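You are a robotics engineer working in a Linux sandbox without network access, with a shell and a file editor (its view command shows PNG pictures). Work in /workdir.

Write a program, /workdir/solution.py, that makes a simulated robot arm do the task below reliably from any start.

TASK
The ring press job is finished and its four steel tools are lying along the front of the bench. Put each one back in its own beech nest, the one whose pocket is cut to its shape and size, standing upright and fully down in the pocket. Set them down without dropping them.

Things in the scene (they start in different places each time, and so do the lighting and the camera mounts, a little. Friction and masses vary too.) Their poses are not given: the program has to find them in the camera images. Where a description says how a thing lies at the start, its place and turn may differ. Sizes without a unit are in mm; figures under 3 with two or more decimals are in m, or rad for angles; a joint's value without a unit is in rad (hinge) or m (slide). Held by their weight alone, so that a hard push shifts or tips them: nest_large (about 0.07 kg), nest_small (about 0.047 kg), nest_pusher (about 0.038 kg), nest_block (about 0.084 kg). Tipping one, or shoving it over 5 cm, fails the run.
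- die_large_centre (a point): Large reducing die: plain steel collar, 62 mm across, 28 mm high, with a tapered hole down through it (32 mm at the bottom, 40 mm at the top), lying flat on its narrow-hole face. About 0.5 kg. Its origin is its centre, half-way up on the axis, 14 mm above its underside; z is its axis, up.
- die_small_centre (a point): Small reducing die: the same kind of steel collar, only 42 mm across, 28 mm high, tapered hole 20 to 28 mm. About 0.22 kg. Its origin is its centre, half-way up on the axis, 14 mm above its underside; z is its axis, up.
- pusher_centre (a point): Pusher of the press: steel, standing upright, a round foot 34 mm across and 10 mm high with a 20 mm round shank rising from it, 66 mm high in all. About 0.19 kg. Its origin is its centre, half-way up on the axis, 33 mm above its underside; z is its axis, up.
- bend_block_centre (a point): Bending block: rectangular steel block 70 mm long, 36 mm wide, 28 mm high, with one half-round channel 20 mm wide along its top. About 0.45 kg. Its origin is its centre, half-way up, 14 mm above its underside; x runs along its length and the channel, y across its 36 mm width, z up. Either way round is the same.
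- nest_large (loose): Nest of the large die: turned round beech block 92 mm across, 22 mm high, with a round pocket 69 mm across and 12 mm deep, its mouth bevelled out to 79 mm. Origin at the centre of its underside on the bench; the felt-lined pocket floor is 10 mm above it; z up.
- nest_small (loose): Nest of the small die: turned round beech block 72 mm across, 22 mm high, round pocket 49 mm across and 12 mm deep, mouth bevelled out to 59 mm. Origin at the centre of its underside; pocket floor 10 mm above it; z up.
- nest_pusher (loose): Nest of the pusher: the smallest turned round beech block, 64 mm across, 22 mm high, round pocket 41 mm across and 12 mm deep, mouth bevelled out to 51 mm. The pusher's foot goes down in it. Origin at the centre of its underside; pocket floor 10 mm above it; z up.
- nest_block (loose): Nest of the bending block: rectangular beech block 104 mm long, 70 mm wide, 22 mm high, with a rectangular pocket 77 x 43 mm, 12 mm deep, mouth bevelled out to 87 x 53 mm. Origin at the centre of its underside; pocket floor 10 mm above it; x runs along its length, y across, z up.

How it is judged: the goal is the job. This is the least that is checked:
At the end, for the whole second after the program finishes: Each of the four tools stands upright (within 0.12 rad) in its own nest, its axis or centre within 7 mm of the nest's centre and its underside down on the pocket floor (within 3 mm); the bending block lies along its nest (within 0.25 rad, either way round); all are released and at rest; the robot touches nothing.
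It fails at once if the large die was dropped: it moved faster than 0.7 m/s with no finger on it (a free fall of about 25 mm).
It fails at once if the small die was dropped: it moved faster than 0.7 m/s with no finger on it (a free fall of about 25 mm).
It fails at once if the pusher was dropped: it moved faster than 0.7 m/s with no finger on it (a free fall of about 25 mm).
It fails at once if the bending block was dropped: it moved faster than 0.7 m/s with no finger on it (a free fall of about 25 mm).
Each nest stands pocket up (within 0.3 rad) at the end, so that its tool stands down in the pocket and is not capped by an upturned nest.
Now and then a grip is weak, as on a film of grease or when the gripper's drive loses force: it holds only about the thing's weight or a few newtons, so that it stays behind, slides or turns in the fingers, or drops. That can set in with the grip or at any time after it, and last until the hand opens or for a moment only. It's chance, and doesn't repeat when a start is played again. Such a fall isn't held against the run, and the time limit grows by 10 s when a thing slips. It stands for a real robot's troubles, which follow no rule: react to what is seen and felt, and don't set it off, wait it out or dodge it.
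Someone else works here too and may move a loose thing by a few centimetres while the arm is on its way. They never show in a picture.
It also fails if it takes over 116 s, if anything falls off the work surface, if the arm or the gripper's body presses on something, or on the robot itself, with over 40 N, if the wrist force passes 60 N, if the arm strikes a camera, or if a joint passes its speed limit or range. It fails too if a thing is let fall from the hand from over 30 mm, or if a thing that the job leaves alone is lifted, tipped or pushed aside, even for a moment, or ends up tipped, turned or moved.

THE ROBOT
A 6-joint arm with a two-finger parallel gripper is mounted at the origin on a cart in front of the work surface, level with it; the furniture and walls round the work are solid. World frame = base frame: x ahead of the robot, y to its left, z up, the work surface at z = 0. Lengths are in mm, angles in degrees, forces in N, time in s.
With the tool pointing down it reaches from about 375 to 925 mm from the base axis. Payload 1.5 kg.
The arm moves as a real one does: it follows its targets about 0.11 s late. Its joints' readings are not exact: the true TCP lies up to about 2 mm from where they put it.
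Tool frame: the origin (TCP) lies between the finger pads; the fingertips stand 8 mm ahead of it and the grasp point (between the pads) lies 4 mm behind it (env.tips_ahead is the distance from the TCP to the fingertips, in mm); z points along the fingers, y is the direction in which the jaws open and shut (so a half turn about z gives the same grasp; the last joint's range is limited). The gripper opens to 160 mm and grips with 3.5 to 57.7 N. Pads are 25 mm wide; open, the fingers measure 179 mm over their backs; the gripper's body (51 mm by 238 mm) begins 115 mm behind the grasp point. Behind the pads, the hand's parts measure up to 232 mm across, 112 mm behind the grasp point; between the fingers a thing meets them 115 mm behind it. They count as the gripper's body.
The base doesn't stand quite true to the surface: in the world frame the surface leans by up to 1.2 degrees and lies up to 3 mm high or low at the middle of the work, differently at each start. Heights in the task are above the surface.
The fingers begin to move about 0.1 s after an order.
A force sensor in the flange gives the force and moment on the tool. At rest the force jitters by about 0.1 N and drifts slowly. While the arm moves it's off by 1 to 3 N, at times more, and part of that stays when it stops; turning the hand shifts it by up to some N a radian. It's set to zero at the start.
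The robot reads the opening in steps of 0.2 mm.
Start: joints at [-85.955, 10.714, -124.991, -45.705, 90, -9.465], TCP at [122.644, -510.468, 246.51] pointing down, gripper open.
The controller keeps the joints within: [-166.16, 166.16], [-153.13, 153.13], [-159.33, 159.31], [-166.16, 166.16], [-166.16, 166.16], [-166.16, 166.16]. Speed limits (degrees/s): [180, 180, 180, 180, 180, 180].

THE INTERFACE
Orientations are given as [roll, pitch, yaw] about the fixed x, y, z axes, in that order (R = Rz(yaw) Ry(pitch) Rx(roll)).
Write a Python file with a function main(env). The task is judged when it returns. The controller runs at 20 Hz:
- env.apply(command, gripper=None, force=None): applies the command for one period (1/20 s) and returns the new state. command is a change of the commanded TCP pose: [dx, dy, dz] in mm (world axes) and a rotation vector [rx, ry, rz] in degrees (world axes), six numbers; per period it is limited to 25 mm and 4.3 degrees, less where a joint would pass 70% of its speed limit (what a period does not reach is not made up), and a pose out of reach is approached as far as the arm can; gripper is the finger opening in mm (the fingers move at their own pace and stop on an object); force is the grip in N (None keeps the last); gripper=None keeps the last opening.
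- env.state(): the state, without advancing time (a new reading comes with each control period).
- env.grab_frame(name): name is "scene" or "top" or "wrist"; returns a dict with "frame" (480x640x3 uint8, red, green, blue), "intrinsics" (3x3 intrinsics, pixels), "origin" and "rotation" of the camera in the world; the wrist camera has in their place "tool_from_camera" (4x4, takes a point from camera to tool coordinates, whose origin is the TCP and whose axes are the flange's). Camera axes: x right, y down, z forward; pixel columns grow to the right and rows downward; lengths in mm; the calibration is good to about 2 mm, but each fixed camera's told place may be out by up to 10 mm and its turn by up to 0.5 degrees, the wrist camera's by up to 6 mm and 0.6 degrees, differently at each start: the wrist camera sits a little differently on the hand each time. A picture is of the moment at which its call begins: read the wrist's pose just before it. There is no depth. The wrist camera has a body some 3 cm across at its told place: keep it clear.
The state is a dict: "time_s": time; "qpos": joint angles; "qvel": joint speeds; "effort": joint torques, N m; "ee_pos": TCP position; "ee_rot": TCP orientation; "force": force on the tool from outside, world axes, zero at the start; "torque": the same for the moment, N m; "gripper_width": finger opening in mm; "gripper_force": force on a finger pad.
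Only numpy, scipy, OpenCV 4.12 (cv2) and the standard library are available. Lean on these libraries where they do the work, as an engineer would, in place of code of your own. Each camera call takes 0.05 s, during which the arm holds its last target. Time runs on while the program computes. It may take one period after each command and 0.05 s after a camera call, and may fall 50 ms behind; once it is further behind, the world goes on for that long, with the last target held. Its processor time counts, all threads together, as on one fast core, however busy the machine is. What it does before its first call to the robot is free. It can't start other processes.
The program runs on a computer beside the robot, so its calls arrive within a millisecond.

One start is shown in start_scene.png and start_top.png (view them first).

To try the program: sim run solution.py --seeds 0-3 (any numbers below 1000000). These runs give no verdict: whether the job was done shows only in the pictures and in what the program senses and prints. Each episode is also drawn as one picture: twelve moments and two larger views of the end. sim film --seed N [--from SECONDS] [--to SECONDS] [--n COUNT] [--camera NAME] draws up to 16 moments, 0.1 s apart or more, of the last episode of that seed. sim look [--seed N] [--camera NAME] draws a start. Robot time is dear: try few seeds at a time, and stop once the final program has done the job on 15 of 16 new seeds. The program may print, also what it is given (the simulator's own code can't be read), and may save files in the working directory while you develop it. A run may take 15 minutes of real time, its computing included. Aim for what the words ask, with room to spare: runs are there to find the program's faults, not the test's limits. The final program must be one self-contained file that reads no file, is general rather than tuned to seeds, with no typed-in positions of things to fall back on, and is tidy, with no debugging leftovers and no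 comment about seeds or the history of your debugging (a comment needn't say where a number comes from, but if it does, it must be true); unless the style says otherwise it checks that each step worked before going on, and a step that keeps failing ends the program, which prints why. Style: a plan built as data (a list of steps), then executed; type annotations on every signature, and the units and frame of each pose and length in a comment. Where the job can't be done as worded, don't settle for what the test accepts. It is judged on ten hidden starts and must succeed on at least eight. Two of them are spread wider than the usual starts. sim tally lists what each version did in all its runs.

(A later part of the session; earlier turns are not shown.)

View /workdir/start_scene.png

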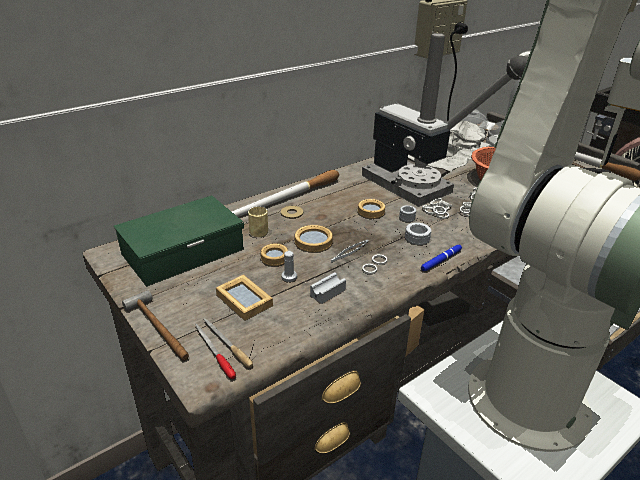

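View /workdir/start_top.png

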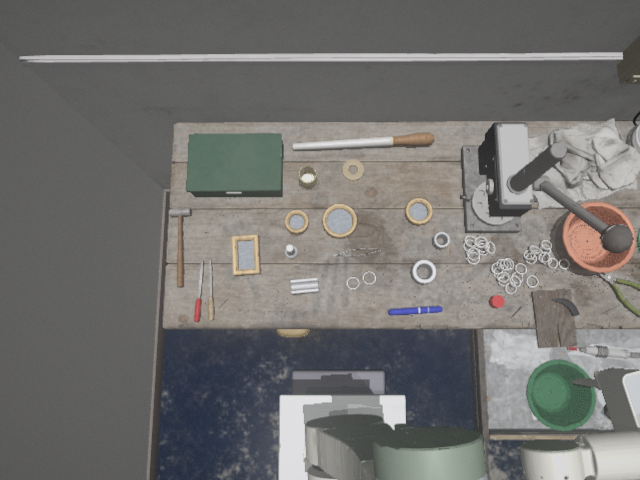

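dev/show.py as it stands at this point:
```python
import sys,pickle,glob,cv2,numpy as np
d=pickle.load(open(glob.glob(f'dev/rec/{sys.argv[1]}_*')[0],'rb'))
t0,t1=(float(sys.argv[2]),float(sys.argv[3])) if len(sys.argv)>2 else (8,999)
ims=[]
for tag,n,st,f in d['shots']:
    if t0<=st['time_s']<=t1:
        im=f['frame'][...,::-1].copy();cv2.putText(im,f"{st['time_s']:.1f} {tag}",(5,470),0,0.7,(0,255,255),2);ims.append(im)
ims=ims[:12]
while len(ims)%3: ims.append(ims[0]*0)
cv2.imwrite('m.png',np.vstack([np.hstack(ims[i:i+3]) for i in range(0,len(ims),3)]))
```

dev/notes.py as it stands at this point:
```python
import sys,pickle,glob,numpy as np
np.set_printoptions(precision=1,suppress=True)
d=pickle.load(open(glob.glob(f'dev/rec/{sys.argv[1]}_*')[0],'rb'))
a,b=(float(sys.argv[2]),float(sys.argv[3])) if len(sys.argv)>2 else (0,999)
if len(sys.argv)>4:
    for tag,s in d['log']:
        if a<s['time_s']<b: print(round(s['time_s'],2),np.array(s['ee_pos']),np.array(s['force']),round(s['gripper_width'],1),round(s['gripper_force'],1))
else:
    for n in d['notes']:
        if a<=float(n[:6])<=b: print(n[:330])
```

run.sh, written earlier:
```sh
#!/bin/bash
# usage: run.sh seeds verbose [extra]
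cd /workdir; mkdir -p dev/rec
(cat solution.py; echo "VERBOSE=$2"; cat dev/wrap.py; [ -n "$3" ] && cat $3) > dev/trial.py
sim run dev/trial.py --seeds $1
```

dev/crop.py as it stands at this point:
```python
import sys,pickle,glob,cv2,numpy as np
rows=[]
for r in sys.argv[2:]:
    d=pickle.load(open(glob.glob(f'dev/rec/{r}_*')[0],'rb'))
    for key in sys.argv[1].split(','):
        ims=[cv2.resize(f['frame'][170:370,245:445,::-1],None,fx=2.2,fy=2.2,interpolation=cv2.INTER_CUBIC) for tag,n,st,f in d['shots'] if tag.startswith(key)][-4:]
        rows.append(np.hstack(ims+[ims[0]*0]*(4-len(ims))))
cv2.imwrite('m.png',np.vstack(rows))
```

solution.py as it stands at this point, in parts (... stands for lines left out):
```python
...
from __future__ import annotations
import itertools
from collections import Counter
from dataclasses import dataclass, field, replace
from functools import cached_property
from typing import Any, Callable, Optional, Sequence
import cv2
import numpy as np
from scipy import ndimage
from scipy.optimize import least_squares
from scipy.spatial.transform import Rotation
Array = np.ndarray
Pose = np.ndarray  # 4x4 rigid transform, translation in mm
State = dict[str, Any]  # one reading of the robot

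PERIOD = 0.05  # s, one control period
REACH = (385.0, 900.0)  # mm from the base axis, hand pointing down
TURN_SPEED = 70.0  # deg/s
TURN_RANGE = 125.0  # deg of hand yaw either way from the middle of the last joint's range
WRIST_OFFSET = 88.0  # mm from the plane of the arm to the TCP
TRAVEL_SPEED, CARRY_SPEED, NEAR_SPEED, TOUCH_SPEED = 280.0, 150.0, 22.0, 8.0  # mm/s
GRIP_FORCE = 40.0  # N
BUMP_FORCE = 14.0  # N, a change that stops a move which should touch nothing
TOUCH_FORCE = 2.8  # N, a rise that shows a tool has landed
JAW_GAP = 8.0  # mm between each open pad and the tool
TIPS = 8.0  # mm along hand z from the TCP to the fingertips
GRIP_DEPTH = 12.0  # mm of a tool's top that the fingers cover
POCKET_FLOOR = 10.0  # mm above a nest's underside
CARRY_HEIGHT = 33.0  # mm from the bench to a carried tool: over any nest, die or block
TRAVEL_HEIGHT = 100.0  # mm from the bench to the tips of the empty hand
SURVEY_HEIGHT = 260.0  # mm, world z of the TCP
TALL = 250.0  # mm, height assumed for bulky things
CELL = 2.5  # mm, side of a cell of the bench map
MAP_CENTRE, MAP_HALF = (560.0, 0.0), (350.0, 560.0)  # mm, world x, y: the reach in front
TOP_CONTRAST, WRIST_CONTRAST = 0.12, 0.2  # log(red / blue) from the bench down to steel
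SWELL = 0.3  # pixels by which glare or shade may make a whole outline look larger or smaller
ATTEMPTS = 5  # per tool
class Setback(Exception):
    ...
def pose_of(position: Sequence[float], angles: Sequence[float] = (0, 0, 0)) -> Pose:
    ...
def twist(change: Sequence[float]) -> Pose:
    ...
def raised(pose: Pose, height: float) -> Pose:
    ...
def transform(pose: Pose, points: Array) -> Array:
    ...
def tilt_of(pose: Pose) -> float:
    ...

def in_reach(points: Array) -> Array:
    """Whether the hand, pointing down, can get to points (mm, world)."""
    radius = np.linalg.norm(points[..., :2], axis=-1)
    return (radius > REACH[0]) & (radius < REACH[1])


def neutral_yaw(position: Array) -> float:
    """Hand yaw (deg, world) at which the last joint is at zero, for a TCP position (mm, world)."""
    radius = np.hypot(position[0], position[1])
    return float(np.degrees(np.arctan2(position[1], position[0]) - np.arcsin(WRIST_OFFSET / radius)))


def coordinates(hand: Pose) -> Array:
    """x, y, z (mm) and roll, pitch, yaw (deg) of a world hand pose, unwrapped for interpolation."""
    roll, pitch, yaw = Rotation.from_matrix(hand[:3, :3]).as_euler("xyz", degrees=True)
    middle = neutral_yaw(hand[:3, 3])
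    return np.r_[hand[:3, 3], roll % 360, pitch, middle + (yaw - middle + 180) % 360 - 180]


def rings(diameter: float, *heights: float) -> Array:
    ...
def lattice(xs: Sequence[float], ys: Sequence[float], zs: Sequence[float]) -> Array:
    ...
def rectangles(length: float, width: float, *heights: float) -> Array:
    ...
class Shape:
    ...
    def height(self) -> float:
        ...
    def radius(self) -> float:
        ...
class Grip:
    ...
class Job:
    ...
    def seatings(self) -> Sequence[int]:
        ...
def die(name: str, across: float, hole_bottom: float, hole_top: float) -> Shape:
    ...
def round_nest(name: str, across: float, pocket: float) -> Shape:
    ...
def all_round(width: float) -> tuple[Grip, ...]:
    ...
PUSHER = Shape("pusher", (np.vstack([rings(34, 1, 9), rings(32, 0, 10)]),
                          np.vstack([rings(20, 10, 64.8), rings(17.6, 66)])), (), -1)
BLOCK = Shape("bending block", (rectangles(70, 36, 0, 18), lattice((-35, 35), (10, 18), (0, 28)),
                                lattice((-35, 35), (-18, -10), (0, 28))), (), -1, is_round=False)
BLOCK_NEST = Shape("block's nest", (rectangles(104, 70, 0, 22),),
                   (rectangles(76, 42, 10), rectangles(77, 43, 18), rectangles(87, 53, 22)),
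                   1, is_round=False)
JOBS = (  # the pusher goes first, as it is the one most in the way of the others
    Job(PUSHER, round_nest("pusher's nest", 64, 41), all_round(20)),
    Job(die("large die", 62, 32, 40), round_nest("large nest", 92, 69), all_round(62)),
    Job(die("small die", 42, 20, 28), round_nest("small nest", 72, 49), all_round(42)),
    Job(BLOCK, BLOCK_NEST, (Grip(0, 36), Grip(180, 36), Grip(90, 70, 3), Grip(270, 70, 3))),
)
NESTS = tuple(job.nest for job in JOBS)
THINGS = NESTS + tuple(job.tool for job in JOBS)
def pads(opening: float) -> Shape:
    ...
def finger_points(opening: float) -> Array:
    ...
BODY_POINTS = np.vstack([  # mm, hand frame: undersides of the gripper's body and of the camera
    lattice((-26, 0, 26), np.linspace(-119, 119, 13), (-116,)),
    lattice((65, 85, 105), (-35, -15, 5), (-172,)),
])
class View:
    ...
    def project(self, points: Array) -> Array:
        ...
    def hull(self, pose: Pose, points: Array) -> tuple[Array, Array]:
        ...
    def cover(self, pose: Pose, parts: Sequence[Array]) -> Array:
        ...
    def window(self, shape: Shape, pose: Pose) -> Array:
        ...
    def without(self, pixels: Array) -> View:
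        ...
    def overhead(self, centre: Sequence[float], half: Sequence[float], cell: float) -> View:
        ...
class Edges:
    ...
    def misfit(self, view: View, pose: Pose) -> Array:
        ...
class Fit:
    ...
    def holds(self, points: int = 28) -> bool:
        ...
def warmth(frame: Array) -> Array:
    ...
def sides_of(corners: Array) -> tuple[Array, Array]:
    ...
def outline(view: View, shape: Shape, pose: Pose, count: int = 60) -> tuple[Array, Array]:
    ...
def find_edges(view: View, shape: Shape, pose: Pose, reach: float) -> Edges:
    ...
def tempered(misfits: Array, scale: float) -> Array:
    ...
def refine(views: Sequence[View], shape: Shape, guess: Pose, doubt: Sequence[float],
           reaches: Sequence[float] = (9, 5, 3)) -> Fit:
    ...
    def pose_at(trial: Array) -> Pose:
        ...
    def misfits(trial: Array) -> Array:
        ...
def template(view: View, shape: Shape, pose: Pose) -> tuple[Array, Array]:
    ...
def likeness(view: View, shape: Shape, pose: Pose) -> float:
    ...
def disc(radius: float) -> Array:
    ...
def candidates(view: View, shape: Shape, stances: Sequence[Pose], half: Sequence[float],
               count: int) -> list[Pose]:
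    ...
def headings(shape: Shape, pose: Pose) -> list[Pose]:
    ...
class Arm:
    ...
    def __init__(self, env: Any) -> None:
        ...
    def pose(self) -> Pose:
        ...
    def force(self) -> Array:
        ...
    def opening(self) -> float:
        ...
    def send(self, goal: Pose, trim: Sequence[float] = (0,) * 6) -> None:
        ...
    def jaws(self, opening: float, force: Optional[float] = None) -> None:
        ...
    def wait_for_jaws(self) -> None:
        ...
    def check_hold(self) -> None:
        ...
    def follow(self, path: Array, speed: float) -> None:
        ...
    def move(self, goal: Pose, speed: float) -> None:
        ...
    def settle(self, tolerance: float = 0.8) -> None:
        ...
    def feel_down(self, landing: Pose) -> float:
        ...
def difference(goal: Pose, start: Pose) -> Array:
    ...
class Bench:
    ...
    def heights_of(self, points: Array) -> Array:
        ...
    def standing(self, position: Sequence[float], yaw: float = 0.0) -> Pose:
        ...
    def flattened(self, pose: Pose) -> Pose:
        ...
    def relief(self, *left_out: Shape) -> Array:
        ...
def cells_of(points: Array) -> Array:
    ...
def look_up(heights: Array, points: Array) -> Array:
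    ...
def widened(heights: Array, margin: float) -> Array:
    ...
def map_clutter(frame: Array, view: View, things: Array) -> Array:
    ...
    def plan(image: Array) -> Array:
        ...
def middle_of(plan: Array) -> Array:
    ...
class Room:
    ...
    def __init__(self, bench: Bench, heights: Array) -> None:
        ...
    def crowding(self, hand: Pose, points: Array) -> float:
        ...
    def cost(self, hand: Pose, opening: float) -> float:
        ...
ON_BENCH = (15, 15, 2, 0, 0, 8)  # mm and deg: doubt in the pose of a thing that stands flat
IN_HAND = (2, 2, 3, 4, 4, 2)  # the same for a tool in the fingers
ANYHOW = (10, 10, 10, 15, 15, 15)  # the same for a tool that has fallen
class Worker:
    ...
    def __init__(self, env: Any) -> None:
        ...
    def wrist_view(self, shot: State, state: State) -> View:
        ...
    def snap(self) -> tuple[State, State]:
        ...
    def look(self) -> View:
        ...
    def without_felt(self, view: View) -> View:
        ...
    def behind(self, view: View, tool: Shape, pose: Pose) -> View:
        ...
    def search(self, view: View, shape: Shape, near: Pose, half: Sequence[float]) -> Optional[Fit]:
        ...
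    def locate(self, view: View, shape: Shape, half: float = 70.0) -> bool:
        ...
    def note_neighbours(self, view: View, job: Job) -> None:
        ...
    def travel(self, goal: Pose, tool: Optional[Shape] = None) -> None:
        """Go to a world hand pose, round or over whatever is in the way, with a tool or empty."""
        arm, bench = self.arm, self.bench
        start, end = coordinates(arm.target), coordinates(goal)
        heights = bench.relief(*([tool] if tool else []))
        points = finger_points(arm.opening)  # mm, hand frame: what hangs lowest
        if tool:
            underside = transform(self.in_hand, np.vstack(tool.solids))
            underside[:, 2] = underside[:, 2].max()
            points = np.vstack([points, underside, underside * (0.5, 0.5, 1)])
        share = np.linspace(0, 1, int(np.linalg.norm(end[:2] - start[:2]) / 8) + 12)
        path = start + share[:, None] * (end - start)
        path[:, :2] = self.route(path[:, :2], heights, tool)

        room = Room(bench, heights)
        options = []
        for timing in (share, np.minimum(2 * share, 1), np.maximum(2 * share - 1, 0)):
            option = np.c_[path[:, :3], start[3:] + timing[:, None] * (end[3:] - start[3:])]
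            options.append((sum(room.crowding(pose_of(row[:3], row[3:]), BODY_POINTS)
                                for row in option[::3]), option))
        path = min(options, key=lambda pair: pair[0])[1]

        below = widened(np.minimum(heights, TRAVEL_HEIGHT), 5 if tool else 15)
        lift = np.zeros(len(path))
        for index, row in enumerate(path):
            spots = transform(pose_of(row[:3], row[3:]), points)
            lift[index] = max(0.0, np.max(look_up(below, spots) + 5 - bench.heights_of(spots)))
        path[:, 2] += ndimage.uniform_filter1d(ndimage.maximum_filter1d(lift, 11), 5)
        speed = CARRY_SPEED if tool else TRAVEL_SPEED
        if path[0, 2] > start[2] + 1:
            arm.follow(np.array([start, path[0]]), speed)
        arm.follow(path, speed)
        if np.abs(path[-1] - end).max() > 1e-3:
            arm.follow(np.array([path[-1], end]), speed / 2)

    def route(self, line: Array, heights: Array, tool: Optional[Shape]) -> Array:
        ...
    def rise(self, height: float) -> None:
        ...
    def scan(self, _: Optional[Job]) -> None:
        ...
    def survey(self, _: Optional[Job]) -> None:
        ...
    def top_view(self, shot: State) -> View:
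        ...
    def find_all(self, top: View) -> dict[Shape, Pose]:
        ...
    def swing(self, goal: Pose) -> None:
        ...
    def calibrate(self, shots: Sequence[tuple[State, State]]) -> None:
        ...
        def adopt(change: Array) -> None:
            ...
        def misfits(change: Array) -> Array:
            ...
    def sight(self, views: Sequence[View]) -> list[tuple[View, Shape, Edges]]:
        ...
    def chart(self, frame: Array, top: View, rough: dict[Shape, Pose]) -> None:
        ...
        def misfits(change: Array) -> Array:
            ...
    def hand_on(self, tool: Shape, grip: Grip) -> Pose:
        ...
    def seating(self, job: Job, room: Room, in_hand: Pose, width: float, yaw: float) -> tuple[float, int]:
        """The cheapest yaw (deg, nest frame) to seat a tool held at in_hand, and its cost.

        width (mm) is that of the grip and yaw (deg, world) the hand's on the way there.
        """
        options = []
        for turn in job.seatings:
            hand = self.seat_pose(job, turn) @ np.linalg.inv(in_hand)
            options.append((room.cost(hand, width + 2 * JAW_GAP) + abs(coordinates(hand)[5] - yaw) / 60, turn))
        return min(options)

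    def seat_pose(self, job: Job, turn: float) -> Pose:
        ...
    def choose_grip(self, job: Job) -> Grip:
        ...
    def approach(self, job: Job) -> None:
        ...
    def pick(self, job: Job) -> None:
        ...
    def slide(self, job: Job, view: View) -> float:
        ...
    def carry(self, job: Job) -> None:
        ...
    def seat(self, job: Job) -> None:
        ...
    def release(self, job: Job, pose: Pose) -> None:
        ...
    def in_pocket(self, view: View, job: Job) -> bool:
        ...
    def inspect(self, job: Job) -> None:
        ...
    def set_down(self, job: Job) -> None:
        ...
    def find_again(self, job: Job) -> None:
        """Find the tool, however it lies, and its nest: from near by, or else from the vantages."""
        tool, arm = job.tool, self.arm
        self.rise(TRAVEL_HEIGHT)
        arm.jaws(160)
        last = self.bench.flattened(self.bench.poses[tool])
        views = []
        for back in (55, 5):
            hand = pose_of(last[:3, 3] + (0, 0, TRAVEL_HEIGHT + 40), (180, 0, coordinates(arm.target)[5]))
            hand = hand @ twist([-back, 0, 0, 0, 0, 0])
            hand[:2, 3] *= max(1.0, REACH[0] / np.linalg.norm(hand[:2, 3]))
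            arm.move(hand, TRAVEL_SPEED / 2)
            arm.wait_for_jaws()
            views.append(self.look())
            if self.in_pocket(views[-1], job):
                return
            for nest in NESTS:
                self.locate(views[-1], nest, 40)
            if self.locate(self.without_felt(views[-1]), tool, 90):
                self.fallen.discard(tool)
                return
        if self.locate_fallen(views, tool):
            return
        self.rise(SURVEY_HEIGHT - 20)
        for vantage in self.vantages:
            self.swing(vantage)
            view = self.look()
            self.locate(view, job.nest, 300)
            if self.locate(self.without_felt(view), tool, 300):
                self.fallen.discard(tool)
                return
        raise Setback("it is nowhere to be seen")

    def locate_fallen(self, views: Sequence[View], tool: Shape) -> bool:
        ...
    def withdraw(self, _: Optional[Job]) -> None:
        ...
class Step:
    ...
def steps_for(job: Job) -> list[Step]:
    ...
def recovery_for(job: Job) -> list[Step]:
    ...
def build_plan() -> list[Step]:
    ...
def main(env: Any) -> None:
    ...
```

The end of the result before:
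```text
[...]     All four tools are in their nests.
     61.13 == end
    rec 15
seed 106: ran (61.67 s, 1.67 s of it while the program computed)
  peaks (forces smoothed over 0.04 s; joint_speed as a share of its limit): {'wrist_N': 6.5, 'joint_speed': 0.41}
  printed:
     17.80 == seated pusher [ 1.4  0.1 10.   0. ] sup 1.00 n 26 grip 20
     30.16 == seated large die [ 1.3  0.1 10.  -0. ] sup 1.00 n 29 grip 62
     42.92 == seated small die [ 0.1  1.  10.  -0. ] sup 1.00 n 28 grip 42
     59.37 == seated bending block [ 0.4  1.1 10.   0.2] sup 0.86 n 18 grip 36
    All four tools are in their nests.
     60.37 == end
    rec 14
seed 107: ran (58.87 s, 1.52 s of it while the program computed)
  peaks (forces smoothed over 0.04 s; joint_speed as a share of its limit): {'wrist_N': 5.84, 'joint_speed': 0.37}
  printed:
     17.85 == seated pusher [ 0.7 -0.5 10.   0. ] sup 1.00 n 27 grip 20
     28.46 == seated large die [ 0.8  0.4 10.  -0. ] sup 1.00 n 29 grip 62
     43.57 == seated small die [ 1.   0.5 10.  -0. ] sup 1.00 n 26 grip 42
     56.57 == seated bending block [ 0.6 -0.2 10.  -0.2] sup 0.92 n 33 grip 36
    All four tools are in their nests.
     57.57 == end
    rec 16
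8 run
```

```bash
cd /workdir; python3 - <<'E'
exec(open('dev/ed.py').read())
rep("TURN_RANGE = 125.0","TURN_RANGE = 148.0")
between("def neutral_yaw(","def coordinates",'''def neutral_yaw(points: Array) -> Array:
    """Hand yaw (deg, world) at which the last joint is at zero, for TCP positions (mm, world)."""
    radius = np.linalg.norm(points[..., :2], axis=-1)
    return np.degrees(np.arctan2(points[..., 1], points[..., 0]) - np.arcsin(WRIST_OFFSET / radius))


''')
rep('''        options = []
        for timing in (share, np.minimum(2 * share, 1), np.maximum(2 * share - 1, 0)):
            option = np.c_[path[:, :3], start[3:] + timing[:, None] * (end[3:] - start[3:])]
''','''        neutral = neutral_yaw(path)
        options = []
        for timing in (share, np.minimum(2 * share, 1), np.maximum(2 * share - 1, 0)):
            last_joint = np.interp(timing, (0, 1), (start[5] - neutral[0], end[5] - neutral[-1]))
            option = np.c_[path[:, :5], neutral + last_joint]
''')
rep("it is nowhere to be seen","it is not seen standing or leaning anywhere")
save()
E
cat > dev/t6.py <<'E'
import sys,pickle,glob,time;sys.path.insert(0,'.')
from solution import *
np.set_printoptions(precision=1,suppress=True,linewidth=200)
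rng=np.random.default_rng(0)
for r in sys.argv[1:]:
    d=pickle.load(open(glob.glob(f'dev/rec/{r}_*')[0],'rb'))
    for gain,noise in (((1,1,1),0),((1.2,1.2,1.2),1),((.55,.55,.55),1.5),((1.12,1,.85),1),((.88,1,1.12),1)):
        def F(f): return dict(f,frame=np.clip(f['frame']*np.array(gain)+rng.normal(0,noise,f['frame'].shape),0,255).astype(np.uint8))
        W=Worker.__new__(Worker);W.bench=Bench();W.seated=set()
        try:
            sh=F(d['shots'][0][3]);top=W.top_view(sh);rough=W.find_all(top);W.bench.poses=dict(rough)
            W.calibrate([(F(f),st) for _,_,st,f in d['shots'][1:4]]);W.chart(sh['frame'],top,rough)
            if noise==0: ref=dict(W.bench.poses);m=W.mount
            e=max(np.linalg.norm(W.bench.poses[k][:3,3]-ref[k][:3,3]) for k in ref);o=[]
            for tag,n,st,f in d['shots'][4:]:
                for job in JOBS:
                    if tag=='approach '+job.tool.name: o.append(int(W.locate(W.wrist_view(F(f),st),job.tool)))
                    if tag=='inspect '+job.tool.name: o.append(int(W.in_pocket(W.wrist_view(F(f),st),job)))
            print(r,gain,round(e,1),(W.mount-m)[:3,3],o,round(float((middle_of(W.bench.clutter)>20).mean()),3))
        except Setback as e: print(r,gain,e)
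E
OMP_NUM_THREADS=1 python3 dev/t6.py 3 4 5 7 11 13
cat > dev/weak.py <<'E'
exec(open('dev/drop.py').read())
_b=before
def before(rec,say,ws):
    keep=Arm.grip_is_weak; _b(rec,say,ws); oa=rec.apply; st={'n':0}
    Arm.grip_is_weak=property(lambda s: keep.fget(s) and 'pusher' in rec.tag)
    def ap(c,gripper=None,force=None):
        if rec.tag=='carry pusher':
            st['n']+=1
            if st['n']==12: force=8; gripper=0; say('== weak')
        return oa(c,gripper=gripper,force=force)
    rec.apply=ap
E
echo "{'large die':78,'small die':30,'bending block':48}" > dev/drops.txt; dev/run.sh 22 0 dev/weak.py | cut -c1-170
```

```text
3 (1, 1, 1) 0.0 [0. 0. 0.] [1, 1, 1, 1, 1, 1, 1, 1, 1] 0.055
3 (1.2, 1.2, 1.2) 0.1 [0. 0. 0.] [1, 1, 1, 1, 1, 1, 1, 1, 1] 0.055
3 (0.55, 0.55, 0.55) 0.3 [0.1 0.  0. ] [1, 1, 1, 1, 1, 1, 1, 1, 1] 0.055
3 (1.12, 1, 0.85) 0.0 [0. 0. 0.] [1, 1, 1, 1, 1, 1, 1, 1, 1] 0.055
3 (0.88, 1, 1.12) 0.1 [0. 0. 0.] [1, 1, 1, 1, 1, 1, 1, 1, 1] 0.055
4 (1, 1, 1) 0.0 [0. 0. 0.] [1, 1, 1, 1, 1, 1, 1, 1] 0.053
4 (1.2, 1.2, 1.2) 0.6 [ 0.1 -0.   0.1] [1, 1, 1, 1, 1, 1, 1, 1] 0.053
4 (0.55, 0.55, 0.55) 0.1 [ 0. -0. -0.] [1, 1, 1, 1, 1, 1, 1, 1] 0.053
4 (1.12, 1, 0.85) 0.2 [0. 0. 0.] [1, 1, 1, 1, 1, 1, 1, 1] 0.053
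4 (0.88, 1, 1.12) 0.2 [0. 0. 0.] [1, 1, 1, 1, 1, 1, 1, 1] 0.053
5 (1, 1, 1) 0.0 [0. 0. 0.] [1, 1, 1, 1, 1, 1, 1, 1, 1, 1] 0.053
5 (1.2, 1.2, 1.2) 0.2 [ 0. -0.  0.] [1, 1, 1, 1, 1, 1, 1, 1, 1, 1] 0.053
5 (0.55, 0.55, 0.55) 0.1 [-0.  0. -0.] [1, 1, 1, 1, 1, 1, 1, 1, 1, 1] 0.052
5 (1.12, 1, 0.85) 0.0 [ 0. -0.  0.] [1, 1, 1, 1, 1, 1, 1, 1, 1, 1] 0.053
5 (0.88, 1, 1.12) 0.0 [-0. -0. -0.] [1, 1, 1, 1, 1, 1, 1, 1, 1, 1] 0.053
7 (1, 1, 1) 0.0 [0. 0. 0.] [1, 1, 1, 1, 1, 1, 1, 1, 1] 0.05
7 (1.2, 1.2, 1.2) 0.4 [ 0.1 -0.   0. ] [1, 1, 1, 1, 1, 1, 1, 1, 1] 0.051
7 (0.55, 0.55, 0.55) 0.1 [-0. -0.  0.] [1, 1, 1, 1, 1, 1, 1, 1, 1] 0.05
7 (1.12, 1, 0.85) 0.2 [ 0. -0.  0.] [1, 1, 1, 1, 1, 1, 1, 1, 1] 0.05
7 (0.88, 1, 1.12) 0.2 [ 0. -0.  0.] [1, 1, 1, 1, 1, 1, 1, 1, 1] 0.05
11 (1, 1, 1) 0.0 [0. 0. 0.] [1, 1, 1, 1, 1, 1, 1, 1] 0.045
11 (1.2, 1.2, 1.2) 0.1 [ 0. -0.  0.] [1, 1, 1, 1, 1, 1, 1, 1] 0.045
11 (0.55, 0.55, 0.55) 0.1 [-0. -0. -0.] [1, 1, 1, 1, 1, 1, 1, 1] 0.045
11 (1.12, 1, 0.85) 0.1 [0. 0. 0.] [1, 1, 1, 1, 1, 1, 1, 1] 0.045
11 (0.88, 1, 1.12) 0.1 [ 0. -0.  0.] [1, 1, 1, 1, 1, 1, 1, 1] 0.045
13 (1, 1, 1) 0.0 [0. 0. 0.] [1, 1, 1, 1, 1, 1, 1, 1] 0.058
13 (1.2, 1.2, 1.2) 0.3 [ 0. -0.  0.] [1, 1, 1, 1, 1, 1, 1, 1] 0.058
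13 (0.55, 0.55, 0.55) 0.1 [ 0.  0. -0.] [1, 1, 1, 1, 1, 1, 1, 1] 0.058
13 (1.12, 1, 0.85) 0.1 [ 0. -0.  0.] [1, 1, 1, 1, 1, 1, 1, 1] 0.058
13 (0.88, 1, 1.12) 0.1 [ 0.  0. -0.] [1, 1, 1, 1, 1, 1, 1, 1] 0.058
seed 22: ran (111.55 s, 3.75 s of it while the program computed)
  peaks (forces smoothed over 0.04 s; joint_speed as a share of its limit): {'wrist_N': 10.07, 'joint_speed': 0.69}
  printed:
     12.63 == weak
     12.68 !! carry pusher the grip has gone weak
    Trying again after carry (pusher): the grip has gone weak.
     15.03    feel 5.86 !!
     27.32 == seated pusher [ 1.   0.3 10.   0. ] sup 1.00 n 26 grip 20
     31.98 !! pick large die it slipped out of the fingers
    Trying again after pick (large die): it slipped out of the fingers.
     40.99 == inject [565.9 -47.8  58.5] [648.4  -6.9  -1.8]
     41.34 !! carry large die it slipped out of the fingers
    Trying again after carry (large die): it slipped out of the fingers.
     45.90 !! fallen True [593.4 -37.7  11.5  10.4 -23.1   0.7] sup 0.19 n 27
     57.61 == seated large die [ 1.   0.2 10.  -0. ] sup 1.00 n 28 grip 62
     67.07 == inject [579.  303.5  56.8] [567.7 342.   -2.8]
     67.42 !! carry small die it slipped out of the fingers
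    Trying again after carry (small die): it slipped out of the fingers.
     78.67 == inject [ 613.9 -183.9   56.3] [ 620.5 -246.8   -0.5]
     79.02 !! carry bending block it slipped out of the fingers
    Trying again after carry (bending block): it slipped out of the fingers.
     83.62 !! fallen True [ 614.6 -178.1    8.2   11.1   -0.7 -171.3] sup 0.66 n 97
     89.78    slide 3.9 sup 0.93 n 26 !!
     91.47    feel 6.7 !!
     91.67 !! seat bending block it met something 7 mm above the pocket floor
    Trying again after seat (bending block): it met something 7 mm above the pocket floor.
     95.42    feel 6.22 !!
    101.15    locate bending block False [0. 0. 0. 0. 0. 0.] sup 0.28 n 21 !!
    101.15 !! approach bending block it is not where it was last seen
    Trying again after approach (bending block): it is not where it was last seen.
    105.67    locate bending block False [0. 0. 0. 0. 0. 0.] sup 0.24 n 17 !!
    105.67 !! approach bending block it is not where it was last seen
    Trying again after approach (bending block): it is not where it was last seen.
    110.18    locate bending block False [0. 0. 0. 0. 0. 0.] sup 0.28 n 21 !!
    110.18 !! approach bending block it is not where it was last seen
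    Giving up at approach (bending block): it is not where it was last seen.
    110.18 == end
    rec 17
seed 22 drawn, picture: /workdir/pics/film_20_22.png
1 run
```

```bash
cd /workdir; python3 dev/show.py 17 80 106; python3 dev/notes.py 17 12 20;python3 dev/notes.py 17 41 111 | grep -v "nest False"; python3 dev/notes.py 17 14 15.3 1;  python3 -c "
import pickle,glob,numpy as np
d=pickle.load(open(glob.glob('dev/rec/17_*')[0],'rb'))
m=max(d['log'],key=lambda x:abs(np.array(x[1]['qvel'])).max());print(m[0],m[1]['time_s'],m[1]['qvel'],m[1]['qpos'])
q=np.array([s['qpos'] for t,s in d['log']]);print(q.min(0),q.max(0))"
```

View /workdir/m.png

```text
 12.08 pick pusher [-0.3  0.2  0.4 -0.   0.4 -0. ] sup 1.00 n 40 18.8
 12.63 == weak
 12.68 !! carry pusher the grip has gone weak
 15.03    feel 5.86 !!
 16.38 set_down pusher [532.4 151.8 114.1 179.9   0.3  16. ] 36.0
 17.58    locate pusher's nest True [-0.2 -0.1 -0.7 -0.  -0.  -0. ] sup 1.00 n 51 
 17.58    locate pusher's nest True [-0.1  0.  -0.  -0.  -0.  -0. ] sup 1.00 n 118 
 17.58    locate large nest True [-0.4 -0.1 -0.7 -0.  -0.  -0. ] sup 1.00 n 70 
 17.58    locate small nest True [-0.3 -0.  -0.8 -0.  -0.  -0. ] sup 1.00 n 117 
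 17.64    locate block's nest False [0. 0. 0. 0. 0. 0.] sup 0.00 n 0 
 17.64    locate pusher True [-0.2 -0.3 -0.5 -0.  -0.  -0. ] sup 1.00 n 75 
 17.64 find_again pusher [531.3 151.3 106.9 180.    0.   16. ] 160.0
 18.92    locate pusher True [-0.   0.  -0.1 -0.  -0.  -0. ] sup 1.00 n 75 
 18.92 approach pusher [531.6 151.3 100.4 179.9   0.4  16. ] 36.0
 41.34 !! carry large die it slipped out of the fingers
 42.84 set_down large die [630.  -18.5 106.6 179.8   0.3  -1.2] 78.0
 43.89    locate large nest True [ 1.2 -0.  -0.5 -0.  -0.  -0. ] sup 0.93 n 74 
 43.89    locate pusher's nest True [-0.2 -0.5 -0.2 -0.  -0.  -0. ] sup 1.00 n 40 
 43.89    locate large nest True [-0.   0.   0.3 -0.  -0.  -0. ] sup 0.95 n 114 
 43.94    locate block's nest True [-0.2 -0.3 -0.4 -0.  -0.  -0.1] sup 1.00 n 49 
 43.94    locate large die False [0. 0. 0. 0. 0. 0.] sup 0.26 n 29 
 45.34    locate large nest True [-0.   0.4  0.4 -0.  -0.  -0. ] sup 0.91 n 64 
 45.34    locate pusher's nest True [ 0.5 -0.3  0.8 -0.  -0.  -0. ] sup 0.79 n 80 
 45.34    locate large nest True [ 0.  -0.2 -0.5 -0.  -0.  -0. ] sup 0.95 n 114 
 45.44    locate large die False [0. 0. 0. 0. 0. 0.] sup 0.27 n 30 
 45.90 !! fallen True [593.4 -37.7  11.5  10.4 -23.1   0.7] sup 0.19 n 27
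 45.90 find_again large die [567.4  23.9 107.3 180.   -0.   -1.2] 160.0
 47.86 approach large die [568.6 -49.8  69.1 190.4 -23.    0.6] 78.0
 52.21 pick large die [ 0.1  0.1 -0.2 -0.1  0.2 -0. ] sup 0.98 n 90 60.8
 53.31    locate large nest True [ 0.2  0.1  0.4 -0.  -0.  -0. ] sup 1.00 n 55 
 53.31    slide -0.1 sup 1.00 n 22 
 53.31 carry large die [649.9  -7.6  58.6 179.7   0.4  -0.6] 60.8
 56.06    feel -0.69 
 57.41 seat large die [650.2  -6.3  78.7 179.8   0.3  -0.5] 78.0
 57.61    locate large nest True [ 0.2  0.   0.  -0.  -0.  -0. ] sup 1.00 n 59 
 57.61 == seated large die [ 1.   0.2 10.  -0. ] sup 1.00 n 28 grip 62
 59.72    locate small die True [-0.  -1.1  0.4 -0.  -0.  -0. ] sup 0.97 n 105 
 59.72 approach small die [ 427.5 -221.    65.3  179.9    0.4   15.8] 58.0
 62.97 pick small die [-0.5 -0.2 -1.1 -0.6  0.5 -0. ] sup 1.00 n 82 41.0
 67.07 == inject [579.  303.5  56.8] [567.7 342.   -2.8]
 67.42 !! carry small die it slipped out of the fingers
 68.92 set_down small die [568.9 342.5 105.5 180.    0.4  29.2] 58.0
 70.02    locate small nest True [-0. -1.  0. -0. -0. -0.] sup 1.00 n 61 
 70.02 find_again small die [567.4 341.2 106.  180.    0.   29.3] 160.0
 71.77    locate bending block True [0.1 0.1 0.1 0.  0.  0. ] sup 1.00 n 71 
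 71.77 approach bending block [410.4 200.4  64.6 180.2   0.2  84.1] 85.9
 75.02 pick bending block [-0.1  0.8 -1.5  1.4  0.4  0.1] sup 1.00 n 48 68.5
 78.67 == inject [ 613.9 -183.9   56.3] [ 620.5 -246.8   -0.5]
 79.02 !! carry bending block it slipped out of the fingers
 80.52 set_down bending block [ 621.1 -243.1  107.8  180.3    0.2   99.3] 85.9
 81.52    locate block's nest True [ 0.8 -2.3  0.5 -0.  -0.  -0.3] sup 1.00 n 60 
 81.58    locate block's nest True [ 0.1 -0.2 -0.1  0.   0.   0. ] sup 1.00 n 119 
 81.63    locate bending block False [0. 0. 0. 0. 0. 0.] sup 0.07 n 5 
 83.03    locate block's nest True [-0.1  0.6  0.3 -0.  -0.  -0. ] sup 1.00 n 60 
 83.03    locate large nest True [ 0.9 -0.9 -0.1 -0.  -0.  -0. ] sup 0.85 n 52 
 83.08    locate block's nest True [ 0.  -0.   0.2  0.   0.   0.1] sup 1.00 n 117 
 83.08    locate bending block False [0. 0. 0. 0. 0. 0.] sup 0.11 n 8 
 83.62 !! fallen True [ 614.6 -178.1    8.2   11.1   -0.7 -171.3] sup 0.66 n 97
 83.62 find_again bending block [ 602.9 -168.2  108.   180.     0.    99.3] 160.0
 84.72 approach bending block [ 613.5 -165.7   71.5  180.7   11.2   98.8] 85.9
 88.67 pick bending block [ 0.   1.1 -1.3  3.3 -2.7 -0.5] sup 0.93 n 27 69.7
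 89.78    locate block's nest True [-0.3 -0.6 -0.8 -0.  -0.  -0. ] sup 1.00 n 52 
 89.78    slide 3.9 sup 0.93 n 26 !!
 89.78 carry bending block [ 621.1 -247.2   61.3  180.4    0.1   99.2] 69.7
 91.47    feel 6.7 !!
 91.67    slide 0.6 sup 0.93 n 25 
 91.67 !! seat bending block it met something 7 mm above the pocket floor
 95.42    feel 6.22 !!
 96.78 set_down bending block [ 596.2 -162.9   81.   180.4    0.2   99.2] 85.9
 98.33    locate block's nest True [0.3 0.6 0.7 0.  0.  0. ] sup 1.00 n 60 
 98.33    locate large nest True [-0.  -0.   0.1 -0.  -0.  -0. ] sup 0.84 n 54 
 98.38    locate block's nest True [ 0.1 -0.1  0.2  0.   0.   0. ] sup 1.00 n 117 
 98.44    locate bending block False [0. 0. 0. 0. 0. 0.] sup 0.17 n 12 
 99.84    locate block's nest True [-0.   0.  -0.  -0.  -0.  -0.1] sup 1.00 n 38 
 99.84    locate large nest True [ 0.1  0.1 -0.1 -0.  -0.  -0. ] sup 0.78 n 92 
 99.90    locate block's nest True [-0.1  0.7  0.7  0.   0.   0. ] sup 1.00 n 95 
 99.90    locate bending block True [ 0.3 -1.7 -4.4 -0.  -0.  -0.1] sup 0.82 n 59 
 99.90 find_again bending block [580.7 -96.1 107.8 180.    0.   99.2] 160.0
101.15    locate bending block False [0. 0. 0. 0. 0. 0.] sup 0.28 n 21 !!
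101.15 !! approach bending block it is not where it was last seen
101.15 set_down bending block [ 596.6 -165.8   59.6  180.4    0.2   99.1] 85.9
102.85    locate block's nest True [ 0.  -0.6 -0.8  0.   0.   0. ] sup 1.00 n 60 
102.85    locate large nest True [-0.1 -0.1  0.2 -0.  -0.  -0. ] sup 0.84 n 53 
102.90    locate block's nest True [ 0.1 -0.2  0.1  0.   0.   0.1] sup 1.00 n 117 
102.97    locate bending block False [0. 0. 0. 0. 0. 0.] sup 0.28 n 20 
104.37    locate block's nest True [-0.   0.1  0.1 -0.  -0.  -0. ] sup 1.00 n 38 
104.37    locate large nest True [ 0.1  0.1 -0.3 -0.  -0.  -0. ] sup 0.78 n 92 
104.42    locate block's nest True [-0.1  0.7  0.7 -0.  -0.  -0. ] sup 1.00 n 95 
104.42    locate bending block True [-0.  -0.1 -0.1  0.   0.   0. ] sup 0.82 n 59 
104.42 find_again bending block [581.  -97.8 107.8 180.    0.   99.1] 160.0
105.67    locate bending block False [0. 0. 0. 0. 0. 0.] sup 0.24 n 17 !!
105.67 !! approach bending block it is not where it was last seen
105.67 set_down bending block [ 596.6 -165.9   59.5  180.4    0.2   99.1] 85.9
107.37    locate block's nest True [ 0.  -0.6 -0.8  0.   0.   0. ] sup 1.00 n 60 
107.37    locate large nest True [-0.1 -0.2  0.2 -0.  -0.  -0. ] sup 0.84 n 53 
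107.42    locate block's nest True [ 0.1 -0.1  0.1  0.   0.   0. ] sup 1.00 n 117 
107.48    locate bending block False [0. 0. 0. 0. 0. 0.] sup 0.18 n 13 
108.88    locate block's nest True [ 0.   0.  -0.  -0.  -0.  -0.1] sup 1.00 n 38 
108.88    locate large nest True [ 0.1  0.2 -0.2 -0.  -0.  -0. ] sup 0.78 n 92 
108.93    locate block's nest True [-0.1  0.7  0.7  0.   0.   0. ] sup 1.00 n 95 
108.93    locate bending block True [-0.   0.1  0.1 -0.  -0.  -0. ] sup 0.82 n 59 
108.93 find_again bending block [581.  -97.8 107.8 180.    0.   99.1] 160.0
110.18    locate bending block False [0. 0. 0. 0. 0. 0.] sup 0.28 n 21 !!
110.18 !! approach bending block it is not where it was last seen
110.18 == end
14.03 [532.1 151.5  77.1] [ 1.7  0.1 -1.6] 19.2 8.0
14.08 [532.  151.4  77. ] [ 1.6 -0.2 -2. ] 19.2 8.0
14.13 [532.  151.5  77. ] [ 1.5 -0.3 -1.3] 19.2 8.0
14.18 [532.1 151.5  77. ] [ 1.2 -0.1 -1.5] 19.2 8.0
14.23 [532.5 151.5  77. ] [ 1.5 -0.1 -0.8] 19.2 8.0
14.28 [532.5 151.5  76.3] [ 1.7 -0.7 -1.5] 19.2 8.0
14.33 [532.3 151.5  75.2] [ 1.5 -0.5 -1.4] 19.2 8.0
14.38 [532.  151.5  74.1] [ 1.5 -0.8 -1.8] 19.2 8.0
14.43 [531.9 151.4  73.1] [ 1.9 -0.6 -1.8] 19.2 8.0
14.48 [531.9 151.4  72.2] [ 1.8 -0.3 -1.6] 19.2 8.0
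14.53 [531.9 151.5  71.4] [ 2.  -0.1 -1.3] 19.2 8.0
14.58 [531.9 151.4  70.6] [ 2.3 -0.2 -1. ] 19.2 8.0
14.63 [531.9 151.4  69.8] [ 2.3 -0.5 -1.8] 19.2 8.0
14.68 [531.9 151.4  69. ] [ 2.  -0.2 -1.5] 19.2 8.0
14.73 [531.9 151.4  68.2] [ 1.5 -0.3 -1.4] 19.2 8.0
14.78 [531.9 151.4  67.4] [ 1.5 -0.8 -1.5] 19.2 8.0
14.83 [532.1 151.4  66.7] [ 0.1 -1.2  3.3] 19.2 8.0
14.88 [533.1 151.6  66.9] [ 0.2 -1.1  4.8] 19.2 8.0
14.93 [533.8 151.8  66.8] [-1.2 -1.1 11. ] 19.2 8.0
14.98 [533.9 151.8  66.9] [ 0.4 -0.5  8.3] 19.2 8.0
15.03 [533.  151.6  66.9] [ 0.5 -0.1  3.6] 19.2 8.0
15.08 [532.5 151.6  66.9] [ 0.9 -0.2  1.2] 19.2 8.0
15.13 [532.4 151.5  66.8] [ 1.4 -0.3  1.5] 19.2 8.0
15.18 [532.2 151.5  66.7] [ 3.  -0.2  0.2] 23.6 0.0
15.23 [532.  151.5  66.5] [ 2.  -0.6 -0.2] 30.9 0.0
15.28 [532.  151.4  66.5] [ 2.1 -0.6  0. ] 34.3 0.0
approach large die 46.5083 [ -39.22410743   56.31366344  -28.19439857 -123.1518097    44.16684946
  -40.77008305] [ -13.87465511   43.46379121 -133.77280205  -98.02544462   98.22494616
  -13.72333001]
[ -85.96093894   -0.4962822  -156.86388469 -121.47739832   77.22065544
 -128.22524703] [  23.60396204   61.78440281 -105.97907372  -41.60409607  108.49302707
   14.45816838]
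```

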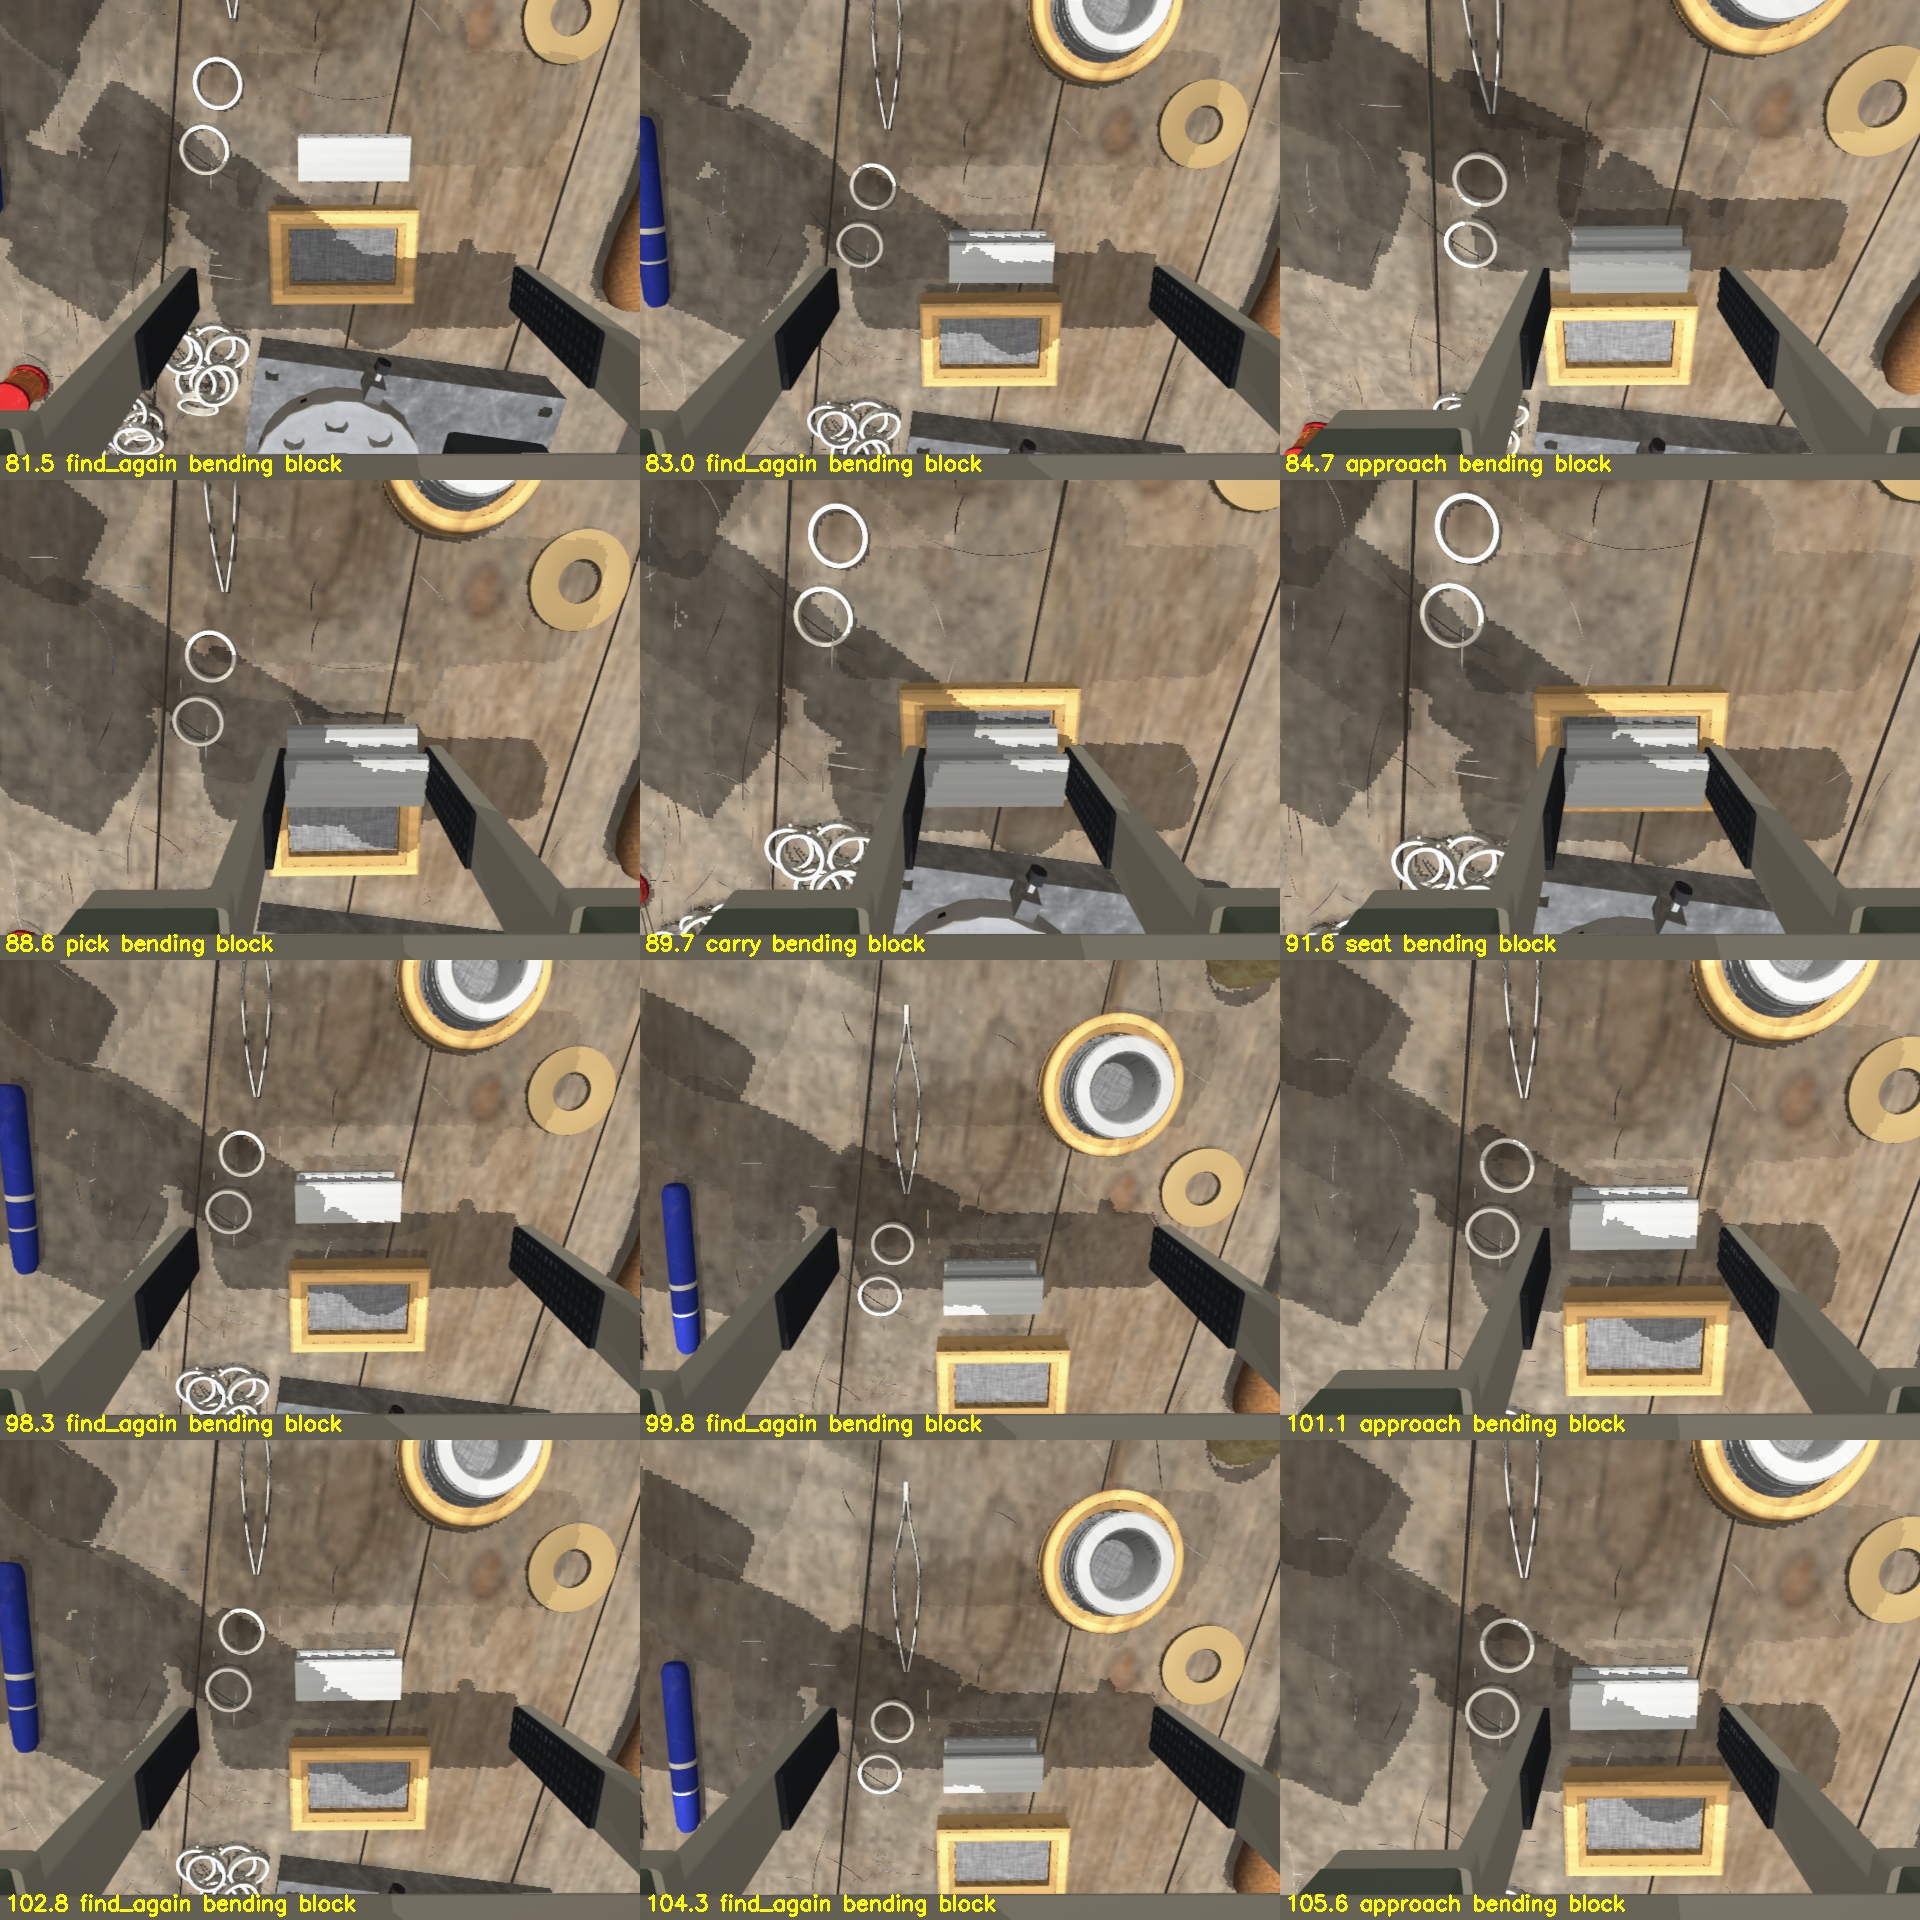

